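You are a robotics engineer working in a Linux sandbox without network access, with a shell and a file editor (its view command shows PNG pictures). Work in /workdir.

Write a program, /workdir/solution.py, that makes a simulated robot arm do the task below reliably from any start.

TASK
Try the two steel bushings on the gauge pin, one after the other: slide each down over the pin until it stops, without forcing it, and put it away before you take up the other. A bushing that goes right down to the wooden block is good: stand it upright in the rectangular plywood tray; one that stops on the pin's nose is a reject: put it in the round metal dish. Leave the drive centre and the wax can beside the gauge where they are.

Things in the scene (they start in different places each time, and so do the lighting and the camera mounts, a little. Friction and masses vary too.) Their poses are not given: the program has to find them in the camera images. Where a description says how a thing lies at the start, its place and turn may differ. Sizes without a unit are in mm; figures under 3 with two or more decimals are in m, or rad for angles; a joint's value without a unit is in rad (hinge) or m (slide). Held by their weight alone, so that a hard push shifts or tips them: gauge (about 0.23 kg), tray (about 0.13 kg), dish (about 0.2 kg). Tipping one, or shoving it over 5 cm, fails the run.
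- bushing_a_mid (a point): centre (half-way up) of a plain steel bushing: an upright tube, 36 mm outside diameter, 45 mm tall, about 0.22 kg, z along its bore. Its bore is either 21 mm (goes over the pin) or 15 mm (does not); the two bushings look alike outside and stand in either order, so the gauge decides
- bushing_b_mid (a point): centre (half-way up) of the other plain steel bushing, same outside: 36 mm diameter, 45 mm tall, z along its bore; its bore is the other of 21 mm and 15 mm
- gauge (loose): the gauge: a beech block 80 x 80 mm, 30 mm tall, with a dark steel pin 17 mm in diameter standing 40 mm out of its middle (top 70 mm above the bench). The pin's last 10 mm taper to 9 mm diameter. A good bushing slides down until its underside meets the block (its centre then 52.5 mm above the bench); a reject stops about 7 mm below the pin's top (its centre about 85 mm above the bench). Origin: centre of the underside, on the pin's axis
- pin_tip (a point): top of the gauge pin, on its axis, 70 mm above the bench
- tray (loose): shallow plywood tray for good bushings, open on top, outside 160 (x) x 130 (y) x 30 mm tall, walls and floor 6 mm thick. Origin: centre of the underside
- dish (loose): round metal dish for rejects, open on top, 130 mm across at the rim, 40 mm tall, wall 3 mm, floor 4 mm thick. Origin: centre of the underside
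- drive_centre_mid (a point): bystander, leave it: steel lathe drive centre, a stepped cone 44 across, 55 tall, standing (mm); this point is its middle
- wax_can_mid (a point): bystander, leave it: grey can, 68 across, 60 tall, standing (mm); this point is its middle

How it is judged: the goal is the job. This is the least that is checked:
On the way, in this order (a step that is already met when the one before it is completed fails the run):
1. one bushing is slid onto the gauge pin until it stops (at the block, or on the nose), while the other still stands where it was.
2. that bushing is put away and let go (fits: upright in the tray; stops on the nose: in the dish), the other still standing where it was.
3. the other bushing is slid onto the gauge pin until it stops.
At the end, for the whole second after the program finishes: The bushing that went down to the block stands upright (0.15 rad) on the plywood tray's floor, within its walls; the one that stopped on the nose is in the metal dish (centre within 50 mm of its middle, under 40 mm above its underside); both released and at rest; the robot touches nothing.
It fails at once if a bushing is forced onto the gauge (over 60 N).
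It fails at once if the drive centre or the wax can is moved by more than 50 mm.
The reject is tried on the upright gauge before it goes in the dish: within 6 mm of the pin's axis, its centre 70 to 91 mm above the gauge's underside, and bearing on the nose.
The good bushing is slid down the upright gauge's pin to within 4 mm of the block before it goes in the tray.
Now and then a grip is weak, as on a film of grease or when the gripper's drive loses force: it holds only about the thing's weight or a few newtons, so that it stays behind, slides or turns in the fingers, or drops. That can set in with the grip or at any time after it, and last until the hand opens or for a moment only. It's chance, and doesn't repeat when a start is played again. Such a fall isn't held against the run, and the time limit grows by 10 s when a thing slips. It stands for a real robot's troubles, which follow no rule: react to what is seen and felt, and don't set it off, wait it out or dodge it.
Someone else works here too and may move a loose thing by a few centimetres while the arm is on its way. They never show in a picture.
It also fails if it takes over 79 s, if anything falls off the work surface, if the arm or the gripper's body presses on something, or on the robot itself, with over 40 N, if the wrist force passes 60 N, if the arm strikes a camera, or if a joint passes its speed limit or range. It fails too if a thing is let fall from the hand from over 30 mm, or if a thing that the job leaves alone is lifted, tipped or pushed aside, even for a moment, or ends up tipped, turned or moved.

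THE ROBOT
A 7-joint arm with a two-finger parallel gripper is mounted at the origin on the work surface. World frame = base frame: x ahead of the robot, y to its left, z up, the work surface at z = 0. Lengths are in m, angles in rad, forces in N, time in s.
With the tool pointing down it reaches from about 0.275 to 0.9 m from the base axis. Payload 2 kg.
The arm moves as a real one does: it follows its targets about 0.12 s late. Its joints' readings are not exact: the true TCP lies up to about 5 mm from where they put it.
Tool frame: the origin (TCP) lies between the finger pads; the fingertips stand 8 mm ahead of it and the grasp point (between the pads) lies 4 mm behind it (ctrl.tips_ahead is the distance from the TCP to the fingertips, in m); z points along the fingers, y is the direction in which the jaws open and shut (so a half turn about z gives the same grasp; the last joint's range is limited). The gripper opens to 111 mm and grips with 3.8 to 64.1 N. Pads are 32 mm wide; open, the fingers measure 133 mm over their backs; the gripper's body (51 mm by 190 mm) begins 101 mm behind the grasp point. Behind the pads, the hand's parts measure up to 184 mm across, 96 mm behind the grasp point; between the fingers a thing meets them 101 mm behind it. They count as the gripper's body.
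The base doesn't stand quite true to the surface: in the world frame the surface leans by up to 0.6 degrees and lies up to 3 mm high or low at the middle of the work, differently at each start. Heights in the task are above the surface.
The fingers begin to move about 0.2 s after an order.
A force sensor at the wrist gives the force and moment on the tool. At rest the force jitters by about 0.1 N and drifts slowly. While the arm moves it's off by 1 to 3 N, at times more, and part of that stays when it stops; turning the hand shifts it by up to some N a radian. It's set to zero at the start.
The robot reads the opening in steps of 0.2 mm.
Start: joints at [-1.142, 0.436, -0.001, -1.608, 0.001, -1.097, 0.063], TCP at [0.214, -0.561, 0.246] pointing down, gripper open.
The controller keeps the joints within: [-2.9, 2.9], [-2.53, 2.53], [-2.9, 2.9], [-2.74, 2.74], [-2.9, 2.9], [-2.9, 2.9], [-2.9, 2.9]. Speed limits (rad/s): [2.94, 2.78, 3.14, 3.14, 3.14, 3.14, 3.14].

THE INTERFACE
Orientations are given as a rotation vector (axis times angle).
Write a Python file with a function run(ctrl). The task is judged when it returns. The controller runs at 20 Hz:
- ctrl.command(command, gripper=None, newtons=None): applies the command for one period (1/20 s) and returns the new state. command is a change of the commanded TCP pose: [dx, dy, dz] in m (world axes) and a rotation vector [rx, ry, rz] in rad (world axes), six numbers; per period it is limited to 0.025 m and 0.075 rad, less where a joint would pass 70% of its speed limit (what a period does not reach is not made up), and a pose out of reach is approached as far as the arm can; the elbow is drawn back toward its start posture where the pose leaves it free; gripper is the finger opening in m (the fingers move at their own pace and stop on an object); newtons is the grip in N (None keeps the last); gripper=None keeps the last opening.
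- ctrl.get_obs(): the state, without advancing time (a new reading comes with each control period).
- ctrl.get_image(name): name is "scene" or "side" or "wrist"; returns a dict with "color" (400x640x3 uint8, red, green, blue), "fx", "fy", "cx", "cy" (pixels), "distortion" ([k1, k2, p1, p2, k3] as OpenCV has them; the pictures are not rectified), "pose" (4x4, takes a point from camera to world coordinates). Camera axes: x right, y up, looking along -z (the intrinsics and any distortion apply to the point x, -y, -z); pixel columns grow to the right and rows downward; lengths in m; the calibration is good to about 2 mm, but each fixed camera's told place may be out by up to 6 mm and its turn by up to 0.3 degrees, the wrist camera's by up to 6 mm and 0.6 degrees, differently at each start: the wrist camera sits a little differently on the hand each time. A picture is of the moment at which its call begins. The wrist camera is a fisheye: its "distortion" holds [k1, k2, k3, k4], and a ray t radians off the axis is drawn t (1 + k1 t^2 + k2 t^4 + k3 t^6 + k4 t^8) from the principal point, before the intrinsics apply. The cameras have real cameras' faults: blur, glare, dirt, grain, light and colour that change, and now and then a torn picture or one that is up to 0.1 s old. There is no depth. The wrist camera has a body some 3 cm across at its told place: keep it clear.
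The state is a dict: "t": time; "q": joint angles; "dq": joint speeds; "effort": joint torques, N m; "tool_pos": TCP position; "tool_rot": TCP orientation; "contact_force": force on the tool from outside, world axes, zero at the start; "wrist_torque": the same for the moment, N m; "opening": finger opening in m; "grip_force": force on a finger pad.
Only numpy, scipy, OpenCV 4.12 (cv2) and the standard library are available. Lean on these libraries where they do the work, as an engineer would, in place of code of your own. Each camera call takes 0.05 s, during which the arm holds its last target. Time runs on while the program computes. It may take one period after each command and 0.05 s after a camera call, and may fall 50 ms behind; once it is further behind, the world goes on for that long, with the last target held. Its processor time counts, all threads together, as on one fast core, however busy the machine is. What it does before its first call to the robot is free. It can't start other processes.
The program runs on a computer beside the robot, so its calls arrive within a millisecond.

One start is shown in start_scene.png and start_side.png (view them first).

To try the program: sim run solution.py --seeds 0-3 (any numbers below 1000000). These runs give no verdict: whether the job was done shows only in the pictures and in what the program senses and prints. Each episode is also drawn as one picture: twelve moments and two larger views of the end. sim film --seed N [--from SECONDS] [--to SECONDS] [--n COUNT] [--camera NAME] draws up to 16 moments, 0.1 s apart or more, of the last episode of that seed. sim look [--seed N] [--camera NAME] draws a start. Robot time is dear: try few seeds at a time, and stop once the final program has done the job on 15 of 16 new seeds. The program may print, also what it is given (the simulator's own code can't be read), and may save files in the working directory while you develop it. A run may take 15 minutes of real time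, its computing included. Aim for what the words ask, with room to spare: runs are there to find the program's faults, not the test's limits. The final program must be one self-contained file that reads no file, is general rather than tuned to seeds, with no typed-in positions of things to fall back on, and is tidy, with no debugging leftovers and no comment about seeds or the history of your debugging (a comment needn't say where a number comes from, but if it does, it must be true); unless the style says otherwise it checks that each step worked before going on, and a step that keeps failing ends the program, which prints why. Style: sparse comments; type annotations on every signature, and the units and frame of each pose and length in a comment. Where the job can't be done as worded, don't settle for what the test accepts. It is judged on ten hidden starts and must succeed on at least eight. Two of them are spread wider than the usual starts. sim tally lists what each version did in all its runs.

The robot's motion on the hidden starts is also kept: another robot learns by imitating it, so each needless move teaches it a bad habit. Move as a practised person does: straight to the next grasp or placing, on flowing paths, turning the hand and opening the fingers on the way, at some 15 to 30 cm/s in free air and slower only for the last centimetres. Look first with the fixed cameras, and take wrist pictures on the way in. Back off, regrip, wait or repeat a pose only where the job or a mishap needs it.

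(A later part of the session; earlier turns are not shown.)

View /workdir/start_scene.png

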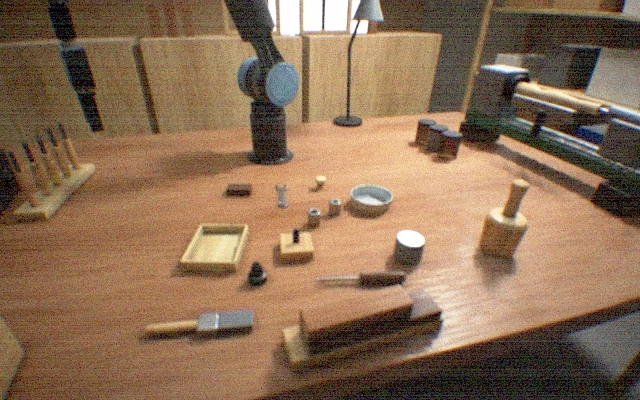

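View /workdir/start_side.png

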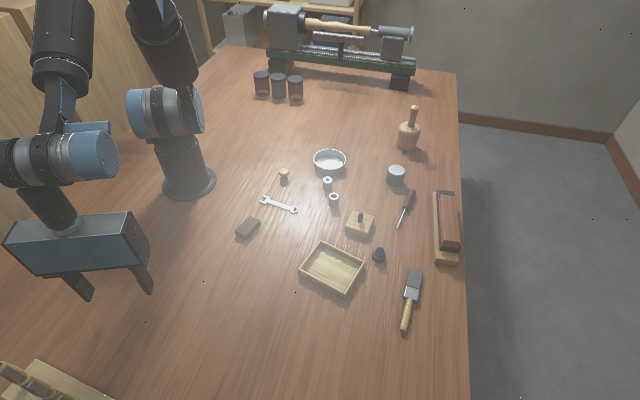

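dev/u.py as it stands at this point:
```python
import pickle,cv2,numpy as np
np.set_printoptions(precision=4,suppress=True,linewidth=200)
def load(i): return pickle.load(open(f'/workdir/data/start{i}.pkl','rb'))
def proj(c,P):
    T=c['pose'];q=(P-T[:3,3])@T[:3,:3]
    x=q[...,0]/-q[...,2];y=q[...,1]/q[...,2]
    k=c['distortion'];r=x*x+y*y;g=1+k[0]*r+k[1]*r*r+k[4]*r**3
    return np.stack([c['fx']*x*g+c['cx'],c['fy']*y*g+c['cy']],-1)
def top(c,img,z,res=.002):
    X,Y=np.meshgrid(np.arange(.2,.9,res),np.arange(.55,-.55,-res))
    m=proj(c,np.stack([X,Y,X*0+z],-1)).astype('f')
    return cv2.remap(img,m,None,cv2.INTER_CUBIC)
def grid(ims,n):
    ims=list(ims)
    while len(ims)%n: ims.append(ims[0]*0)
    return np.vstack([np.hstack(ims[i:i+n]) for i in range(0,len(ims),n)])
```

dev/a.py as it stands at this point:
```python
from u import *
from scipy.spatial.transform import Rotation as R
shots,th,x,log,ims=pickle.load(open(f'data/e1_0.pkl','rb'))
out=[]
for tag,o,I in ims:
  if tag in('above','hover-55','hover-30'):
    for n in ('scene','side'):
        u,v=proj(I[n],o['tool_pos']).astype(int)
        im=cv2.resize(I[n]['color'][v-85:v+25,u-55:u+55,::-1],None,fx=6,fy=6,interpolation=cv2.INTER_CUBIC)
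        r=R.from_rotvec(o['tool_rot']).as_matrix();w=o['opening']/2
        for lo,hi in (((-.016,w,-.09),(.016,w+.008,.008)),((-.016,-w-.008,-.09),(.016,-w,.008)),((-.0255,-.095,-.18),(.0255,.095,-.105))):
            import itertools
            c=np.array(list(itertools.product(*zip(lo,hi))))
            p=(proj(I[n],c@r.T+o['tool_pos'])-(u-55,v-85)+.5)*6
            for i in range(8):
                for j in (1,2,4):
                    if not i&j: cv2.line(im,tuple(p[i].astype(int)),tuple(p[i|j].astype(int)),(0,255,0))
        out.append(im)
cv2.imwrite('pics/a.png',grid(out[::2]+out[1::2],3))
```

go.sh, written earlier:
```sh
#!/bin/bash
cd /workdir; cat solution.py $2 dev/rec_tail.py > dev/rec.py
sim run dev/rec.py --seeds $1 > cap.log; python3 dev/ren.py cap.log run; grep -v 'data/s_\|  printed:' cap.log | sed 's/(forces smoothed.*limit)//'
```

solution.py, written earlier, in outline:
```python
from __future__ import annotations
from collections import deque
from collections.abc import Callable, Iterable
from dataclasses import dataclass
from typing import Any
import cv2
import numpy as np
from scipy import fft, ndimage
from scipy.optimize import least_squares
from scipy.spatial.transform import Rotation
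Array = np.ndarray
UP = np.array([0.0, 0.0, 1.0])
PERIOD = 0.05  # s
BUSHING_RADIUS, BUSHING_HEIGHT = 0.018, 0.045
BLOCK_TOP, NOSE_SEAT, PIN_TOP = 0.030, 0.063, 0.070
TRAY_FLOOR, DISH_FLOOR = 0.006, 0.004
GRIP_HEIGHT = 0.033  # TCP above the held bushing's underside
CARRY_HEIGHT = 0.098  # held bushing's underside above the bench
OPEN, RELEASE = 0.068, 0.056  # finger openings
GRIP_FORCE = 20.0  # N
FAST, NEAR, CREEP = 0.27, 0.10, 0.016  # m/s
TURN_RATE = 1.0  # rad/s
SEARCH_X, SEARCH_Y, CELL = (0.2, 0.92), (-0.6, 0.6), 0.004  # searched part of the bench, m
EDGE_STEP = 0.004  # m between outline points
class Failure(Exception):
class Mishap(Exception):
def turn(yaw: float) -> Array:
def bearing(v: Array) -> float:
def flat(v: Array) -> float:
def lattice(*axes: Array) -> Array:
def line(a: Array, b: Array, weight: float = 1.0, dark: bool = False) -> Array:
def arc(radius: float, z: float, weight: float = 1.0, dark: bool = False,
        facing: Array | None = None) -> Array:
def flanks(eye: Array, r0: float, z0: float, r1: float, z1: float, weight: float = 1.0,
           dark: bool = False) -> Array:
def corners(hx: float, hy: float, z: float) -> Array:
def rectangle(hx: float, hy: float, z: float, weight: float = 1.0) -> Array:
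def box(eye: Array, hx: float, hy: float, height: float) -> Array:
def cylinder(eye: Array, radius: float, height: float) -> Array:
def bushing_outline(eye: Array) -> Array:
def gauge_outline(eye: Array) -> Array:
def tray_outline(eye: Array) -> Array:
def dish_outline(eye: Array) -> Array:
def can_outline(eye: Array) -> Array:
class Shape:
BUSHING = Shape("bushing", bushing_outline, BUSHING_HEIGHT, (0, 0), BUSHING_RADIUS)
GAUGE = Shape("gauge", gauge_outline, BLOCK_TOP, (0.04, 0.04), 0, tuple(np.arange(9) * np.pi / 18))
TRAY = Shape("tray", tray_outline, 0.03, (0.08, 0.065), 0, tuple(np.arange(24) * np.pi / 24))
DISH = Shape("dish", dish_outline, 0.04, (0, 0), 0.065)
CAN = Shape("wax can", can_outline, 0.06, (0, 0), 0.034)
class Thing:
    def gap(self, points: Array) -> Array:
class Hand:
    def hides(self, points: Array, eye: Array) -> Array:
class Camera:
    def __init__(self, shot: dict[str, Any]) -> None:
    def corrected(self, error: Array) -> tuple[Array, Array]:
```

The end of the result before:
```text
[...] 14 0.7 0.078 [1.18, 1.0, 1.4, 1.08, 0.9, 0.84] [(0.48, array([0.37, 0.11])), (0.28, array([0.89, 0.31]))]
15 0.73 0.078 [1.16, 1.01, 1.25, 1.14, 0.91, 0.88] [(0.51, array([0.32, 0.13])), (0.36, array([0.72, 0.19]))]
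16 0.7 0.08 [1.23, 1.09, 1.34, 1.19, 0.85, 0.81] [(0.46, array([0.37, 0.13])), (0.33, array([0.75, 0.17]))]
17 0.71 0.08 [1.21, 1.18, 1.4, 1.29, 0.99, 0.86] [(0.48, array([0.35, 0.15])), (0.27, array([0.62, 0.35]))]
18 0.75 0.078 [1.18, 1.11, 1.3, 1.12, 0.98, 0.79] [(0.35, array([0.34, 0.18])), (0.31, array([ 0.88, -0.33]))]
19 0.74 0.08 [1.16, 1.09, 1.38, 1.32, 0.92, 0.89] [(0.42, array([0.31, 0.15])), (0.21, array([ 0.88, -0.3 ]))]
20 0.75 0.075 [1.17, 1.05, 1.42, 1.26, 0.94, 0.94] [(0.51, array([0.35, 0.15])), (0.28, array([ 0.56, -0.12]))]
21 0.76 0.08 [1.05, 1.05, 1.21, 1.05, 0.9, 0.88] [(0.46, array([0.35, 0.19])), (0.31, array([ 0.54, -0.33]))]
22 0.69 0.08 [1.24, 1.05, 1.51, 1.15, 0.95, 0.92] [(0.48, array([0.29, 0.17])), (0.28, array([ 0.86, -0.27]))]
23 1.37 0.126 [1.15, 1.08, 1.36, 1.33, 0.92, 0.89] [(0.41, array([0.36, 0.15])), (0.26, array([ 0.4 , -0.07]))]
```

```bash
cd /workdir; dev/go.sh 0-3
```

```text
seed 0: ran (11.72 s, 0.42 s of it while the program computed)
  peaks : {'wrist_N': 4.2, 'joint_speed': 0.26}
      6.0 s  gauge [601.7  87.3   0.9] True held [ -0.4  -8.6 -26.7] q 0.78 v [ 7.8  9.3 -3.8]
      6.2 s  gauge [601.7  87.2   0.9] True held [ -6.7  -1.9 -35.4] q 0.75 v [ 0.9  0.3 -2.7]
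      6.4 s  gauge [601.7  87.2   0.9] True held [ -6.4  -1.1 -35.4] q 0.75 v [ 0.1 -0.7 -0.9]
     10.4 s  stopped at 55.2 seen [ 0.1  0.7 61.2] q 0.77 F [0. 0. 0.] M [0. 0. 0.]
    Stopped: the bushing slid in the fingers
seed 1: ran (11.08 s, 0.38 s of it while the program computed)
  peaks : {'wrist_N': 26.5, 'joint_speed': 0.21}
      6.0 s  gauge [ 5.295e+02  1.057e+02 -5.000e-01] True held [  0.2   1.9 -32.2] q 0.39 v [-0.2 11.  -4. ]
      6.2 s  gauge [ 5.295e+02  1.055e+02 -5.000e-01] True held [  2.5  -5.8 -29.9] q 0.46 v [ 0.2 -0.5 -3.7]
      6.4 s  gauge [ 5.295e+02  1.055e+02 -5.000e-01] True held [  1.2  -2.3 -32.9] q 0.47 v [-0.  -0.8 -0.5]
      6.6 s  gauge [ 5.295e+02  1.055e+02 -5.000e-01] True held [  0.5  -2.1 -32.4] q 0.49 v [-0.3  0.6 -0. ]
      9.8 s  stopped at 27.7 seen [ 0.9 -6.  33.3] q 0.57 F [-4.1  2.3 30.9] M [ 0.41  0.96 -0.01]
    Stopped: the bushing slid in the fingers
seed 2: ran (32.39 s, 0.34 s of it while the program computed)
  peaks : {'wrist_N': 25.66, 'joint_speed': 0.28}; upsets: ['bushing_a was moved 19 mm at 3.1 s']
      3.5 s  something was moved at the bushing
      6.6 s  gauge [ 6.918e+02  1.000e-01 -3.000e-01] True held [  7.   -0.4 -29.1] q 0.84 v [ 8.1 -0.1 -4.4]
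      6.8 s  gauge [ 6.918e+02  1.000e-01 -3.000e-01] True held [  1.7   3.4 -33.6] q 0.89 v [ 0.4  0.  -2.4]
      7.0 s  gauge [ 6.918e+02  1.000e-01 -3.000e-01] True held [  2.2   3.9 -33.1] q 0.84 v [ 0.  -0.  -1.2]
      8.9 s  stopped at 59.1 seen [-0.2  0.4 59.4] q 0.77 F [-2.3  0.9 10.2] M [0.39 0.68 0.  ]
      8.9 s  the bushing missed the pin
     10.0 s  gauge [ 6.92e+02 -2.00e-01 -3.00e-01] True held [  2.    3.6 -33.1] q 0.83 v [-0.1  0.  -0. ]
     10.2 s  gauge [ 6.919e+02 -1.000e-01 -3.000e-01] True held [  2.    3.6 -33.1] q 0.83 v [ 0.  0. -0.]
     12.1 s  stopped at 59.3 seen [-1.6  3.5 58.9] q 0.75 F [-0.9  0.4  9.7] M [ 0.13  0.39 -0.01]
     12.1 s  the bushing missed the pin
     13.2 s  gauge [ 6.901e+02  2.400e+00 -3.000e-01] True held [  2.    3.6 -33.1] q 0.81 v [-0.1  0.  -0. ]
     13.4 s  gauge [ 6.903e+02  2.400e+00 -3.000e-01] True held [  2.    3.4 -32.8] q 0.81 v [ 0.  0. -0.]
     15.8 s  stopped at 59.5 seen [-4.6  3.4 59.7] q 0.72 F [-1.4  0.6 10.6] M [ 0.13  0.39 -0.01]
     15.8 s  reject: it stopped on the nose
     18.7 s  set down -1.7 F [-4.3 -0.6 23. ]
     23.0 s  something was moved at the gauge
     23.6 s  gauge [ 6.854e+02  4.300e+00 -3.000e-01] True held [  7.5  -0.6 -30.3] q 0.89 v [ 9.6 -3.1 -4.1]
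     23.8 s  gauge [ 6.854e+02  4.200e+00 -3.000e-01] True held [  1.5   2.1 -32.5] q 0.97 v [ 0.5  0.6 -2.6]
     24.0 s  gauge [ 6.854e+02  4.200e+00 -3.000e-01] True held [  1.8   2.4 -32.5] q 0.96 v [ 0.1 -0.4 -1.1]
     27.0 s  stopped at 28.3 seen [ 0.8  0.5 28.6] q 0.92 F [-3.7  2.1 23.5] M [ 0.51  0.9  -0.01]
     27.0 s  good: it went down to the block
     30.0 s  set down -0.3 F [-4.1  5.2 31. ]
seed 3: ran (35.64 s, 0.39 s of it while the program computed)
  peaks : {'wrist_N': 41.96, 'joint_speed': 0.39}; upsets: ['bushing_a was moved 25 mm at 1.8 s']
      2.3 s  something was moved at the bushing
      6.5 s  gauge [559.9  70.5  -0.7] True held [  2.9  -3.1 -30.2] q 0.78 v [ 3.4  5.6 -3.9]
      6.7 s  gauge [559.9  70.3  -0.7] True held [ -0.4   1.9 -36.9] q 0.78 v [ 0.2 -1.5 -2.8]
      6.9 s  gauge [559.9  70.3  -0.7] True held [ -1.1   2.2 -36.7] q 0.81 v [ 0.   0.5 -0.7]
      9.9 s  stopped at 27.4 seen [-0.1 -0.9 29.5] q 0.74 F [-1.2 -0.6  6.3] M [-0.16  0.2  -0.01]
      9.9 s  good: it went down to the block
     13.8 s  set down -3.7 F [-8.   0.9 41.9]
     17.7 s  gauge [559.6  69.8  -0.7] True held [  4.1  -0.7 -33.2] q 0.71 v [ 7.7 -2.  -4.2]
     17.9 s  gauge [559.6  69.6  -0.7] True held [ -0.9   2.3 -34.7] q 0.81 v [ 0.5  0.4 -2.6]
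     18.1 s  gauge [559.6  69.7  -0.7] True held [ -1.2   3.1 -35.2] q 0.80 v [ 0.   0.3 -0.8]
     20.2 s  stopped at 59.4 seen [-0.3  0.5 59.4] q 0.72 F [-1.   1.3  8. ] M [0.31 0.32 0.01]
     20.2 s  the bushing missed the pin
     21.3 s  gauge [560.1  68.   -0.7] True held [ -1.5   3.9 -35.7] q 0.82 v [-0.2 -0.2  0.1]
     21.5 s  gauge [560.1  67.8  -0.7] True held [ -1.3   3.7 -35.7] q 0.81 v [ 0.  -0.2 -0. ]
     23.6 s  stopped at 58.7 seen [-2.6 -2.1 59.7] q 0.75 F [-0.6  0.5  6.9] M [ 0.06  0.13 -0.  ]
     23.6 s  the bushing missed the pin
     24.7 s  gauge [557.5  64.6  -0.7] True held [ -1.2   3.1 -34.7] q 0.78 v [-0.2 -0.1  0.1]
     25.3 s  gauge [557.5  64.6  -0.7] True held [ -1.4   3.3 -35.2] q 0.78 v [ 0.1 -0.4  0. ]
     25.5 s  gauge [557.5  64.6  -0.7] True held [ -1.2   2.3 -34.2] q 0.82 v [-0. -0.  0.]
     27.1 s  stopped at 68.5 seen [-2.3 -4.1 68. ] q 0.77 F [-0.7 -1.5  9.4] M [-0.2   0.13  0.  ]
     27.1 s  the bushing missed the pin
     28.0 s  gauge [557.5  64.6  -0.7] True held [ -1.3   2.6 -34.5] q 0.76 v [-0.2 -0.2  0. ]
     28.2 s  gauge [557.5  64.6  -0.7] True held [ -1.3   2.8 -34.7] q 0.78 v [ 0.  -0.3  0. ]
     30.2 s  stopped at 59.3 seen [-1.5 -0.3 59.5] q 0.74 F [-1.2 -0.5 12.9] M [-0.02  0.36  0.  ]
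     30.2 s  the bushing missed the pin
     31.3 s  gauge [555.7  62.1  -0.7] True held [ -1.3   2.7 -34.8] q 0.80 v [-0.2  0.2  0. ]
     31.5 s  gauge [555.9  62.1  -0.7] True held [ -1.3   2.7 -34.6] q 0.83 v [-0.   0.1 -0. ]
     33.4 s  stopped at 59.2 seen [-2.9  1.4 59.6] q 0.74 F [-0.8 -0.2 13. ] M [-0.08  0.17  0.01]
     33.4 s  the bushing missed the pin
    Stopped: the bushing will not go onto the pin
seed 0 drawn, picture: /workdir/pics/film_34_0.png
seed 1 drawn, picture: /workdir/pics/film_34_1.png
seed 2 drawn, picture: /workdir/pics/film_34_2.png
seed 3 drawn, picture: /workdir/pics/film_34_3.png
4 run
```

```bash
cd /workdir; cat > dev/lg.py <<'E'
from u import *
import sys
log,ims=pickle.load(open(f'/workdir/data/run{sys.argv[1]}.pkl','rb'))
a,b=map(float,sys.argv[2:4]);k=int(sys.argv[4]) if len(sys.argv)>4 else 1
for c,kw,o in log[::k]:
    if a<=o['t']<=b: print(f"{o['t']:.2f}",(c[:3]*1e3).round(1),(o['tool_pos']*1e3).round(1),o['contact_force'].round(1),o['wrist_torque'].round(2),round(o['opening']*1e3,1),round(o['grip_force'],1))
E
cat > dev/im.py <<'E'
from u import *
import sys
out=[]
for spec in sys.argv[1:]:
  s,a,b=spec.split(':')
  log,ims=pickle.load(open(f'/workdir/data/run{s}.pkl','rb'))
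  for n,o,I in ims:
    if float(a)<=o['t']<=float(b):
        u,v=proj(I,o['tool_pos']).astype(int)
        im=cv2.resize(cv2.getRectSubPix(I['color'],(64,70),(float(u),float(v+7)))[...,::-1],None,fx=5,fy=5,interpolation=cv2.INTER_CUBIC)
        cv2.putText(im,f"{s} {o['t']:.2f}",(3,15),0,.5,(0,255,0));out.append(im)
cv2.imwrite('/workdir/pics/a.png',grid(out,6))
E
python3 dev/lg.py 0 6.4 10.5; echo; python3 dev/lg.py 3 12.9 14.2; python3 dev/im.py 0:6.1:11 1:6.3:11 3:9:10
```

View /workdir/pics/a.png

```text
6.42 [0. 0. 0.] [601.2  86.4 122.6] [-0.1  0.2 -2.3] [ 0.02 -0.   -0.  ] 34.4 20.0
6.47 [ 0.  0. -0.] [601.1  86.4 122.5] [-0.2  0.2 -2. ] [ 0.02 -0.01 -0.  ] 34.4 20.0
6.52 [ 0.1  0.  -0.1] [601.1  86.5 122.4] [-0.2  0.1 -2.1] [ 0.03 -0.01  0.  ] 34.4 20.0
6.57 [ 0.3  0.1 -0.3] [600.9  86.6 122.3] [-0.2 -0.  -2.2] [0.03 0.   0.  ] 34.4 20.0
6.62 [ 0.6  0.1 -0.5] [600.8  86.7 122. ] [-0.2  0.5 -2. ] [ 0.03  0.   -0.  ] 34.4 20.0
6.67 [ 0.9  0.2 -0.8] [600.8  86.9 121.7] [-0.2  0.1 -2.1] [0.03 0.03 0.01] 34.4 20.0
6.72 [ 1.1  0.2 -1.1] [601.3  87.  121.2] [-0.4  0.1 -1.9] [ 0.03  0.03 -0.  ] 34.4 20.0
6.77 [ 1.2  0.2 -1.3] [602.4  87.3 120.5] [-0.5 -0.  -2.1] [0.02 0.03 0.01] 34.4 20.0
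6.82 [ 1.1  0.2 -1.5] [603.6  87.6 119.6] [-0.3  0.1 -2.2] [ 0.02  0.01 -0.01] 34.4 20.0
6.87 [ 0.9  0.2 -1.6] [604.9  87.9 118.3] [-0.3  0.4 -1.7] [ 0.03 -0.    0.  ] 34.4 20.0
6.92 [ 0.6  0.1 -1.6] [606.1  88.2 116.7] [-0.5  0.3 -1.6] [ 0.03 -0.02 -0.  ] 34.4 20.0
6.97 [ 0.3  0.1 -1.5] [606.9  88.4 114.9] [-0.3  0.  -2. ] [ 0.03 -0.02 -0.01] 34.4 20.0
7.02 [ 0.1  0.  -1.3] [607.5  88.5 113.1] [-0.2  0.1 -2.3] [ 0.03 -0.01 -0.  ] 34.4 20.0
7.07 [ 0.   0.  -1.2] [607.7  88.5 111.5] [-0.5  0.1 -2.2] [0.03 0.02 0.01] 34.4 20.0
7.12 [ 0.  0. -1.] [608.   88.5 110.2] [-0.3  0.4 -2.1] [ 0.03 -0.    0.01] 34.4 20.0
7.17 [ 0.   0.  -0.9] [608.4  88.6 109.3] [-0.1  0.5 -1.6] [ 0.03 -0.01  0.  ] 34.4 20.0
7.22 [ 0.   0.  -0.8] [608.8  88.7 108.6] [-0.1  0.5 -2.2] [ 0.04 -0.02  0.01] 34.4 20.0
7.27 [ 0.   0.  -0.8] [608.9  88.7 108. ] [-0.2  0.5 -2.3] [ 0.03 -0.02 -0.  ] 34.4 20.0
7.32 [ 0.   0.  -0.8] [608.8  88.7 107.3] [ 0.1  0.1 -2.1] [ 0.02 -0.   -0.  ] 34.4 20.0
7.37 [ 0.   0.  -0.8] [608.7  88.7 106.5] [-0.1  0.3 -2.1] [0.02 0.   0.  ] 34.4 20.0
7.42 [ 0.   0.  -0.8] [608.6  88.7 105.7] [-0.4  0.1 -2.2] [ 0.01  0.   -0.  ] 34.4 20.0
7.47 [ 0.   0.  -0.8] [608.5  88.7 104.9] [-0.  -0.  -2.2] [ 0.02 -0.01  0.  ] 34.4 20.0
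7.52 [ 0.   0.  -0.8] [608.4  88.7 104. ] [ 0.2  0.2 -2.1] [ 0.03 -0.01  0.  ] 34.4 20.0
7.57 [ 0.   0.  -0.8] [608.4  88.7 103.1] [ 0.2  0.3 -2.1] [ 0.03 -0.01  0.01] 34.4 20.0
7.62 [ 0.   0.  -0.8] [608.3  88.6 102.2] [ 0.1  0.3 -2.1] [ 0.03 -0.01  0.  ] 34.4 20.0
7.67 [ 0.   0.  -0.8] [608.3  88.6 101.4] [ 0.   0.4 -2.6] [ 0.03 -0.01  0.  ] 34.4 20.0
7.72 [ 0.   0.  -0.8] [608.2  88.6 100.5] [ 0.3  0.5 -2.2] [ 0.02 -0.01  0.01] 34.4 20.0
7.77 [ 0.   0.  -0.8] [608.3  88.6  99.7] [ 0.3  0.1 -1.9] [-0.05 -0.08 -0.  ] 34.4 20.0
7.82 [ 0.   0.  -0.8] [608.4  88.5  99. ] [ 0.5  0.1 -1.7] [-0.1  -0.11  0.01] 34.4 20.0
7.87 [ 0.   0.  -0.8] [608.5  88.4  98.3] [ 0.1 -0.2  1.7] [-0.1  -0.01 -0.  ] 34.4 20.0
7.92 [ 0.   0.  -0.8] [608.5  88.4  97.7] [-0.6  0.5  4.1] [-0.06  0.15 -0.01] 34.4 20.0
7.97 [-0.  -0.   2.1] [608.5  88.4  97.1] [-0.8 -0.2  3.9] [-0.09  0.18  0.01] 34.4 20.0
8.02 [0. 0. 0.] [608.5  88.4  96.7] [-0.1 -0.2  3.7] [-0.08  0.01 -0.  ] 34.4 20.0
8.07 [ 0.  0. -0.] [608.5  88.5  96.8] [ 0.2 -0.3  2.8] [-0.12 -0.09 -0.01] 34.4 20.0
8.12 [ 0.   0.  -0.1] [608.4  88.5  96.8] [ 0.6 -0.2  2.1] [-0.1  -0.18  0.  ] 34.4 20.0
8.17 [ 0.   0.  -0.2] [608.4  88.5  96.8] [ 0.8 -0.2  1.5] [-0.1  -0.26  0.01] 34.4 20.0
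8.22 [ 0.   0.  -0.3] [608.4  88.6  96.8] [ 1.  -0.2  1.3] [-0.08 -0.3   0.01] 34.4 20.0
8.27 [ 0.   0.  -0.5] [608.3  88.6  96.8] [1.3 0.1 0.9] [-0.05 -0.35  0.01] 34.4 20.0
8.32 [ 0.   0.  -0.6] [608.3  88.6  96.8] [1.5 0.1 0.8] [-0.03 -0.39  0.01] 34.4 20.0
8.37 [ 0.   0.  -0.7] [608.2  88.7  96.8] [ 1.2 -0.2  0.5] [-0.06 -0.34  0.01] 34.4 20.0
8.42 [ 0.   0.  -0.8] [608.2  88.6  96.8] [0.4 0.  3.7] [-0.04 -0.15  0.  ] 34.4 20.0
8.47 [ 0.   0.  -0.8] [608.3  88.7  96.5] [-0.4 -0.   4.3] [-0.03  0.03  0.01] 34.4 20.0
8.52 [-0.  -0.   2.8] [608.3  88.7  95.9] [-0.8 -0.   3.9] [-0.07  0.14 -0.  ] 34.4 20.0
8.57 [0. 0. 0.] [608.3  88.7  95.4] [0.4 0.4 3.7] [ 0.02 -0.09  0.  ] 34.4 20.0
8.62 [ 0.  0. -0.] [608.3  88.7  95.4] [ 0.4 -0.1  3.2] [-0.02 -0.16  0.  ] 34.4 20.0
8.67 [ 0.   0.  -0.1] [608.2  88.7  95.4] [1.  0.1 2.3] [ 0.01 -0.29  0.01] 34.4 20.0
8.72 [ 0.   0.  -0.2] [608.2  88.7  95.5] [1.5 0.2 1.8] [ 0.02 -0.4   0.02] 34.4 20.0
8.77 [ 0.   0.  -0.3] [608.2  88.7  95.5] [1.5 0.2 0.8] [ 0.02 -0.37  0.01] 34.4 20.0
8.82 [ 0.   0.  -0.5] [608.   88.7  95.5] [1.  0.4 0.5] [ 0.02 -0.34  0.01] 34.4 20.0
8.87 [ 0.   0.  -0.6] [608.   88.7  95.5] [1.1 0.3 0.3] [ 0.03 -0.34  0.01] 34.4 20.0
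8.92 [ 0.   0.  -0.7] [608.   88.7  95.5] [1.  0.3 0.3] [ 0.04 -0.32  0.01] 34.4 20.0
8.97 [ 0.   0.  -0.8] [608.   88.6  95.4] [0.2 0.3 3.8] [ 0.05 -0.12  0.01] 34.4 20.0
9.02 [ 0.   0.  -0.8] [608.   88.6  95.1] [-0.5  0.2  4.2] [-0.01  0.07  0.  ] 34.4 20.0
9.07 [-0.  -0.   2.7] [608.1  88.5  94.5] [-1.2 -0.5  3.9] [-0.09  0.22 -0.01] 34.4 20.0
9.12 [0. 0. 0.] [608.1  88.5  94.1] [-0.2 -0.1  3.5] [ 0.01 -0.03 -0.  ] 34.4 20.0
9.17 [ 0.  0. -0.] [608.1  88.5  94.1] [ 0.1 -0.1  3.2] [-0.04 -0.09  0.  ] 34.4 20.0
9.22 [ 0.   0.  -0.1] [608.1  88.5  94.1] [ 0.3 -0.3  2.8] [-0.04 -0.15  0.  ] 34.4 20.0
9.27 [ 0.   0.  -0.2] [608.1  88.5  94.2] [ 0.9 -0.1  2.4] [-0.04 -0.23  0.  ] 34.4 20.0
9.32 [ 0.   0.  -0.3] [608.   88.5  94.2] [ 0.8 -0.2  1.6] [-0.05 -0.28  0.01] 34.4 20.0
9.37 [ 0.   0.  -0.5] [608.   88.5  94.2] [ 1.2 -0.3  1. ] [-0.06 -0.31  0.  ] 34.4 20.0
9.42 [ 0.   0.  -0.6] [608.   88.5  94.2] [ 1.2 -0.1  0.7] [-0.03 -0.36  0.  ] 34.4 20.0
9.47 [ 0.   0.  -0.7] [608.   88.6  94.2] [ 1.  -0.3  0.8] [-0.06 -0.3   0.02] 34.4 20.0
9.52 [ 0.   0.  -0.8] [608.1  88.5  94.1] [-0.3 -0.3  3.5] [-0.05 -0.01  0.  ] 34.4 20.0
9.57 [ 0.   0.  -0.8] [608.1  88.6  93.8] [-1.  -0.3  4.2] [-0.09  0.2  -0.01] 34.4 20.0
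9.62 [-0.  -0.   2.7] [608.2  88.5  93.3] [-1.2 -0.5  4.2] [-0.14  0.33 -0.01] 34.4 20.0
9.67 [0. 0. 0.] [608.1  88.5  92.8] [-1.  -0.5  3.7] [-0.08  0.12 -0.01] 34.4 20.0
9.72 [ 0.  0. -0.] [608.1  88.5  92.8] [-0.6 -0.6  3.2] [-0.12  0.08 -0.01] 34.4 20.0
9.77 [ 0.   0.  -0.1] [608.1  88.6  92.8] [-0.6 -0.5  2.9] [-0.12  0.02  0.  ] 34.4 20.0
9.82 [ 0.   0.  -0.2] [608.1  88.5  92.8] [ 0.2 -0.5  2.3] [-0.11 -0.09  0.  ] 34.4 20.0
9.87 [ 0.   0.  -0.3] [608.1  88.6  92.8] [ 0.3 -0.6  1.9] [-0.1  -0.15  0.01] 34.4 20.0
9.92 [ 0.   0.  -0.5] [608.1  88.6  92.9] [ 0.6 -0.5  1.7] [-0.11 -0.2  -0.  ] 34.4 20.0
9.97 [ 0.   0.  -0.6] [608.   88.6  92.9] [ 0.5 -0.6  1.2] [-0.09 -0.25  0.  ] 34.4 20.0
10.02 [ 0.   0.  -0.7] [608.   88.6  92.9] [ 0.2 -0.7  1.5] [-0.13 -0.18  0.  ] 34.4 20.0
10.07 [ 0.   0.  -0.8] [608.1  88.6  92.8] [-0.8 -0.8  3.4] [-0.14  0.11 -0.  ] 34.4 20.0
10.12 [ 0.   0.  -0.8] [608.1  88.6  92.6] [-1.2 -0.7  4.2] [-0.15  0.33 -0.01] 34.4 20.0
10.17 [0.  0.  2.7] [608.1  88.6  92. ] [-1.9 -0.4  4.1] [-0.17  0.38 -0.01] 34.4 20.0
10.22 [0. 0. 0.] [608.1  88.6  91.6] [-1.1 -0.5  3.7] [-0.12  0.2   0.  ] 34.4 20.0
10.32 [ 0.  0. -1.] [608.1  88.6  91.6] [-0.5 -0.8  2.7] [-0.14  0.06 -0.  ] 34.4 20.0
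10.42 [0. 0. 0.] [608.1  88.6  91.6] [-0.3 -0.7  2.7] [-0.15  0.01  0.  ] 34.4 20.0

12.94 [ 0.   0.  -0.9] [451.6 231.3  39.2] [ 0.   0.  -2.7] [ 0. -0. -0.] 34.4 20.0
12.99 [ 0.  0. -1.] [452.  231.5  38.9] [-0.1  0.1 -2.8] [ 0.02 -0.02 -0.01] 34.4 20.0
13.04 [ 0.  0. -1.] [452.3 231.7  38.2] [-0.1  0.1 -2. ] [0.02 0.   0.  ] 34.4 20.0
13.09 [ 0.  0. -1.] [452.3 231.6  37.3] [-1.2 -0.3  3.8] [-0.01  0.13 -0.  ] 34.4 20.0
13.14 [ 0.  -0.   3.8] [452.4 231.5  36.2] [-1.5 -0.6  3.5] [-0.1   0.25 -0.  ] 34.4 20.0
13.19 [0. 0. 0.] [452.4 231.4  36. ] [-3.2  0.6 17.1] [0.32 0.58 0.02] 34.4 20.0
13.24 [ 0.  0. -0.] [452.4 231.5  36.3] [-0.4 -0.3 -3. ] [-0.01 -0.   -0.  ] 34.4 20.0
13.29 [ 0.   0.  -0.1] [452.3 231.5  36.6] [-0.4 -0.4 -3. ] [ 0.01 -0.    0.  ] 34.4 20.0
13.34 [ 0.   0.  -0.2] [452.1 231.5  36.9] [-0.4 -0.2 -2.8] [0.   0.01 0.  ] 34.4 20.0
13.39 [ 0.   0.  -0.4] [452.  231.4  37. ] [-0.2 -0.1 -3.4] [ 0.01 -0.   -0.  ] 34.4 20.0
13.44 [ 0.   0.  -0.6] [452.  231.4  37. ] [ 0.1 -0.  -3.1] [ 0.01 -0.   -0.  ] 34.4 20.0
13.49 [ 0.   0.  -0.8] [452.  231.4  37. ] [ 0.  0. -3.] [ 0.   -0.02 -0.  ] 34.4 20.0
13.54 [ 0.   0.  -0.9] [452.  231.4  37. ] [-0.4 -0.1 -3.3] [-0.01  0.01 -0.01] 34.4 20.0
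13.59 [ 0.  0. -1.] [452.4 231.7  36.7] [ 0.  -0.3 -3.5] [ 0.01 -0.01  0.  ] 34.4 20.0
13.64 [ 0.  0. -1.] [452.8 231.9  36.1] [ 0.4  0.2 -1.3] [ 0.02  0.02 -0.01] 34.4 20.0
13.69 [ 0.  0. -1.] [452.6 231.7  35.6] [-8.1  0.8 38.9] [ 0.41  1.65 -0.05] 34.4 20.1
13.74 [ 0.  -0.   4.3] [452.5 231.6  35.4] [-9.5  0.2 46.6] [ 0.23  2.12 -0.02] 34.4 20.1
13.79 [0. 0. 0.] [452.5 231.6  35.5] [-5.3  0.5 24.3] [ 0.23  1.11 -0.02] 34.4 20.0
13.84 [0. 0. 0.] [452.6 231.7  35.8] [ 0.2 -0.  -3.1] [ 0.04 -0.06 -0.  ] 34.4 20.0
13.89 [0. 0. 0.] [452.6 231.8  35.9] [ 0.1 -0.1 -3. ] [ 0.02 -0.02 -0.  ] 34.4 20.0
13.94 [0. 0. 0.] [452.6 231.8  35.9] [-0.2 -0.1 -3. ] [ 0.   -0.01 -0.  ] 34.4 20.0
13.99 [0. 0. 0.] [452.5 231.7  35.9] [-0.1 -0.2 -2.7] [ 0.01 -0.    0.  ] 34.4 20.0
14.04 [0. 0. 0.] [452.5 231.6  35.9] [-0.1 -0.  -0.5] [ 0.01 -0.    0.  ] 40.8 0.0
14.09 [0.  0.  0.2] [452.4 231.5  35.9] [-0.4  0.1 -0.4] [ 0.01 -0.01  0.  ] 50.1 0.0
14.14 [0.  0.  0.7] [452.3 231.4  36. ] [-0.2 -0.  -0.5] [ 0.02 -0.01  0.  ] 53.9 0.0
14.19 [0.  0.  1.9] [452.1 231.3  36.1] [ 0.   0.1 -0.6] [ 0.02 -0.01  0.01] 55.3 0.0
```

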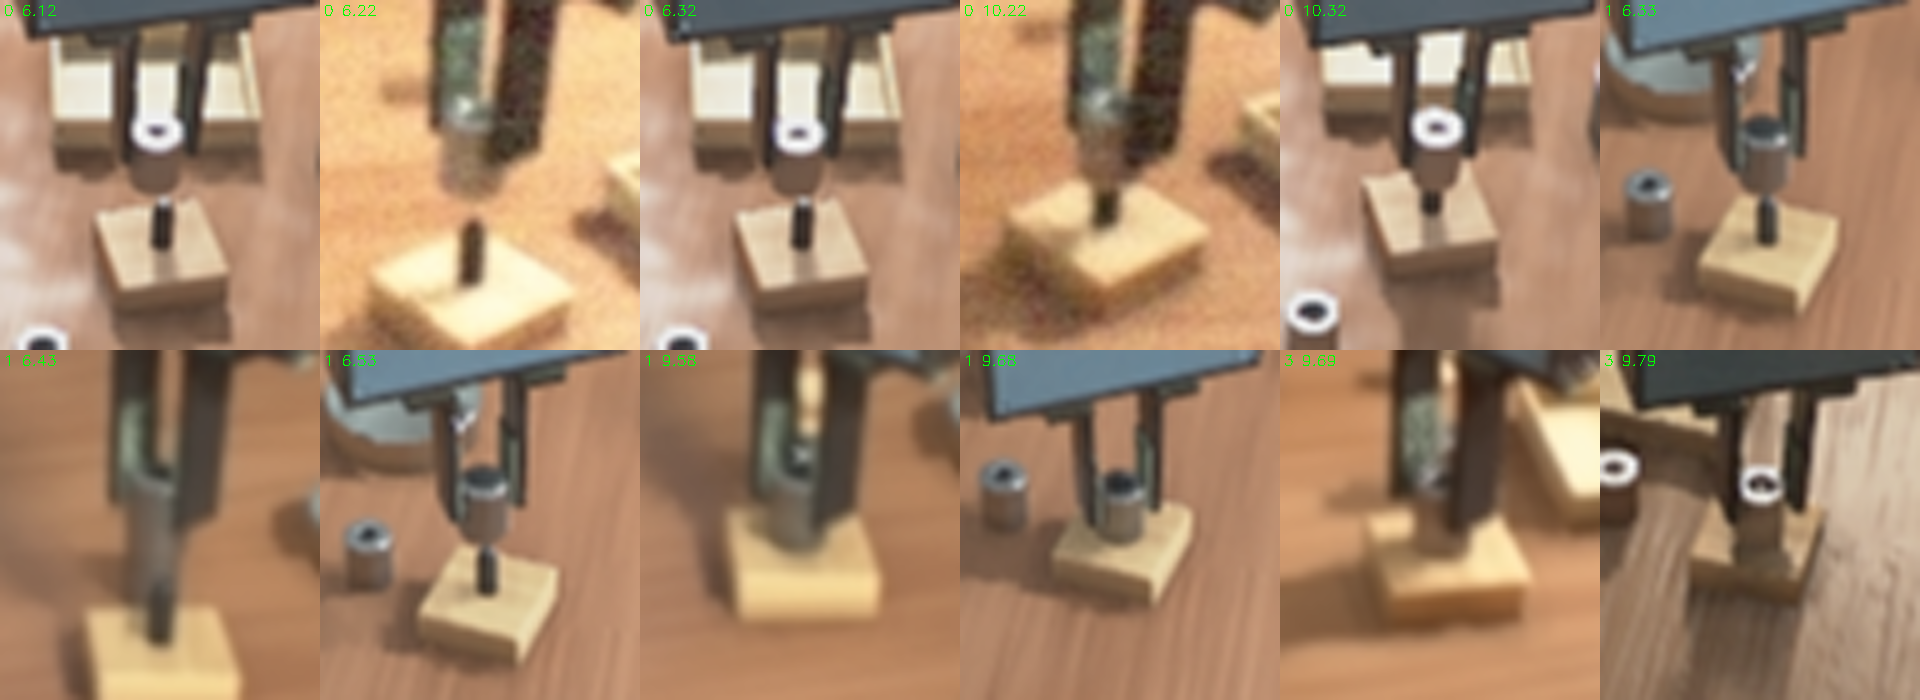

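```bash
cd /workdir; cat > dev/rp.py <<'E'
import sys;sys.path.insert(0,'/workdir')
from u import *
import solution as S
from solution import *
cv2.setNumThreads(1)
def replay(s):
    log,ims=pickle.load(open(f'/workdir/data/run{s}.pkl','rb'))
    V=[View(Camera(ims[k][2]),np.median([i[2]['color'] for i in ims[k:k+3]],0).astype('u1')) for k in (0,3)]
    b=Bench(V);looks=[]
    for k in range(6,len(ims)-1,2):
        o=ims[k+1][1]
        looks.append((o['t'],[View(c,ims[k+i][2]['color']) for i,c in enumerate(b.cameras)],Hand((o['tool_pos']+ims[k][1]['tool_pos'])/2,Rotation.from_rotvec(o['tool_rot']).as_matrix(),o['opening'])))
    return b,looks,log
def draw(v,things,hand,centre,z=8,size=(44,50),txt=''):
    c=np.round(v.camera.project(centre))
    im=cv2.resize(window(v.picture,c.astype(int),np.array(size)//2)[...,::-1],None,fx=z,fy=z,interpolation=cv2.INTER_CUBIC)
    for t in things:
        r=turn(t.yaw);e=t.shape.outline((v.camera.eye-t.pos)@r);P=e[:,:3]@r.T+t.pos
        h=hand.hides(P,v.camera.eye) if hand else np.zeros(len(P),bool)
        for p,hh in zip((v.camera.project(P)-c+np.array(size)//2+.5)*z,h): cv2.circle(im,(int(p[0]),int(p[1])),1,(0,0,255) if hh else (0,255,0),-1)
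    cv2.putText(im,txt,(3,15),0,.5,(0,255,255))
    return im
E
cat > dev/a.py <<'E'
from rp import *
out=[]
for s,t,off in ((0,6.4,(-6.4,-1.1,-35.4)),(1,6.6,(.5,-2.1,-32.4)),(2,7.0,(2.2,3.9,-33.1)),(2,24,(1.8,2.4,-32.5)),(3,6.9,(-1.1,2.2,-36.7)),(3,21.5,(-1.3,3.7,-35.7))):
    b,looks,log=replay(s)
    _,V,h=min(looks,key=lambda l:abs(l[0]-t+.1))
    b.track(V,b.gauge,h)
    T=Thing(BUSHING,h.pos+np.array(off)/1e3);f=Hand(np.r_[T.pos[:2],h.pos[2]],h.rot,h.opening)
    out+=[draw(v,[T,b.gauge],f,T.pos,z=10,txt=str(s)) for v in V]
cv2.imwrite('pics/a.png',grid(out,4))
E
export OMP_NUM_THREADS=1 OPENBLAS_NUM_THREADS=1; python3 dev/a.py
```

View /workdir/pics/a.png

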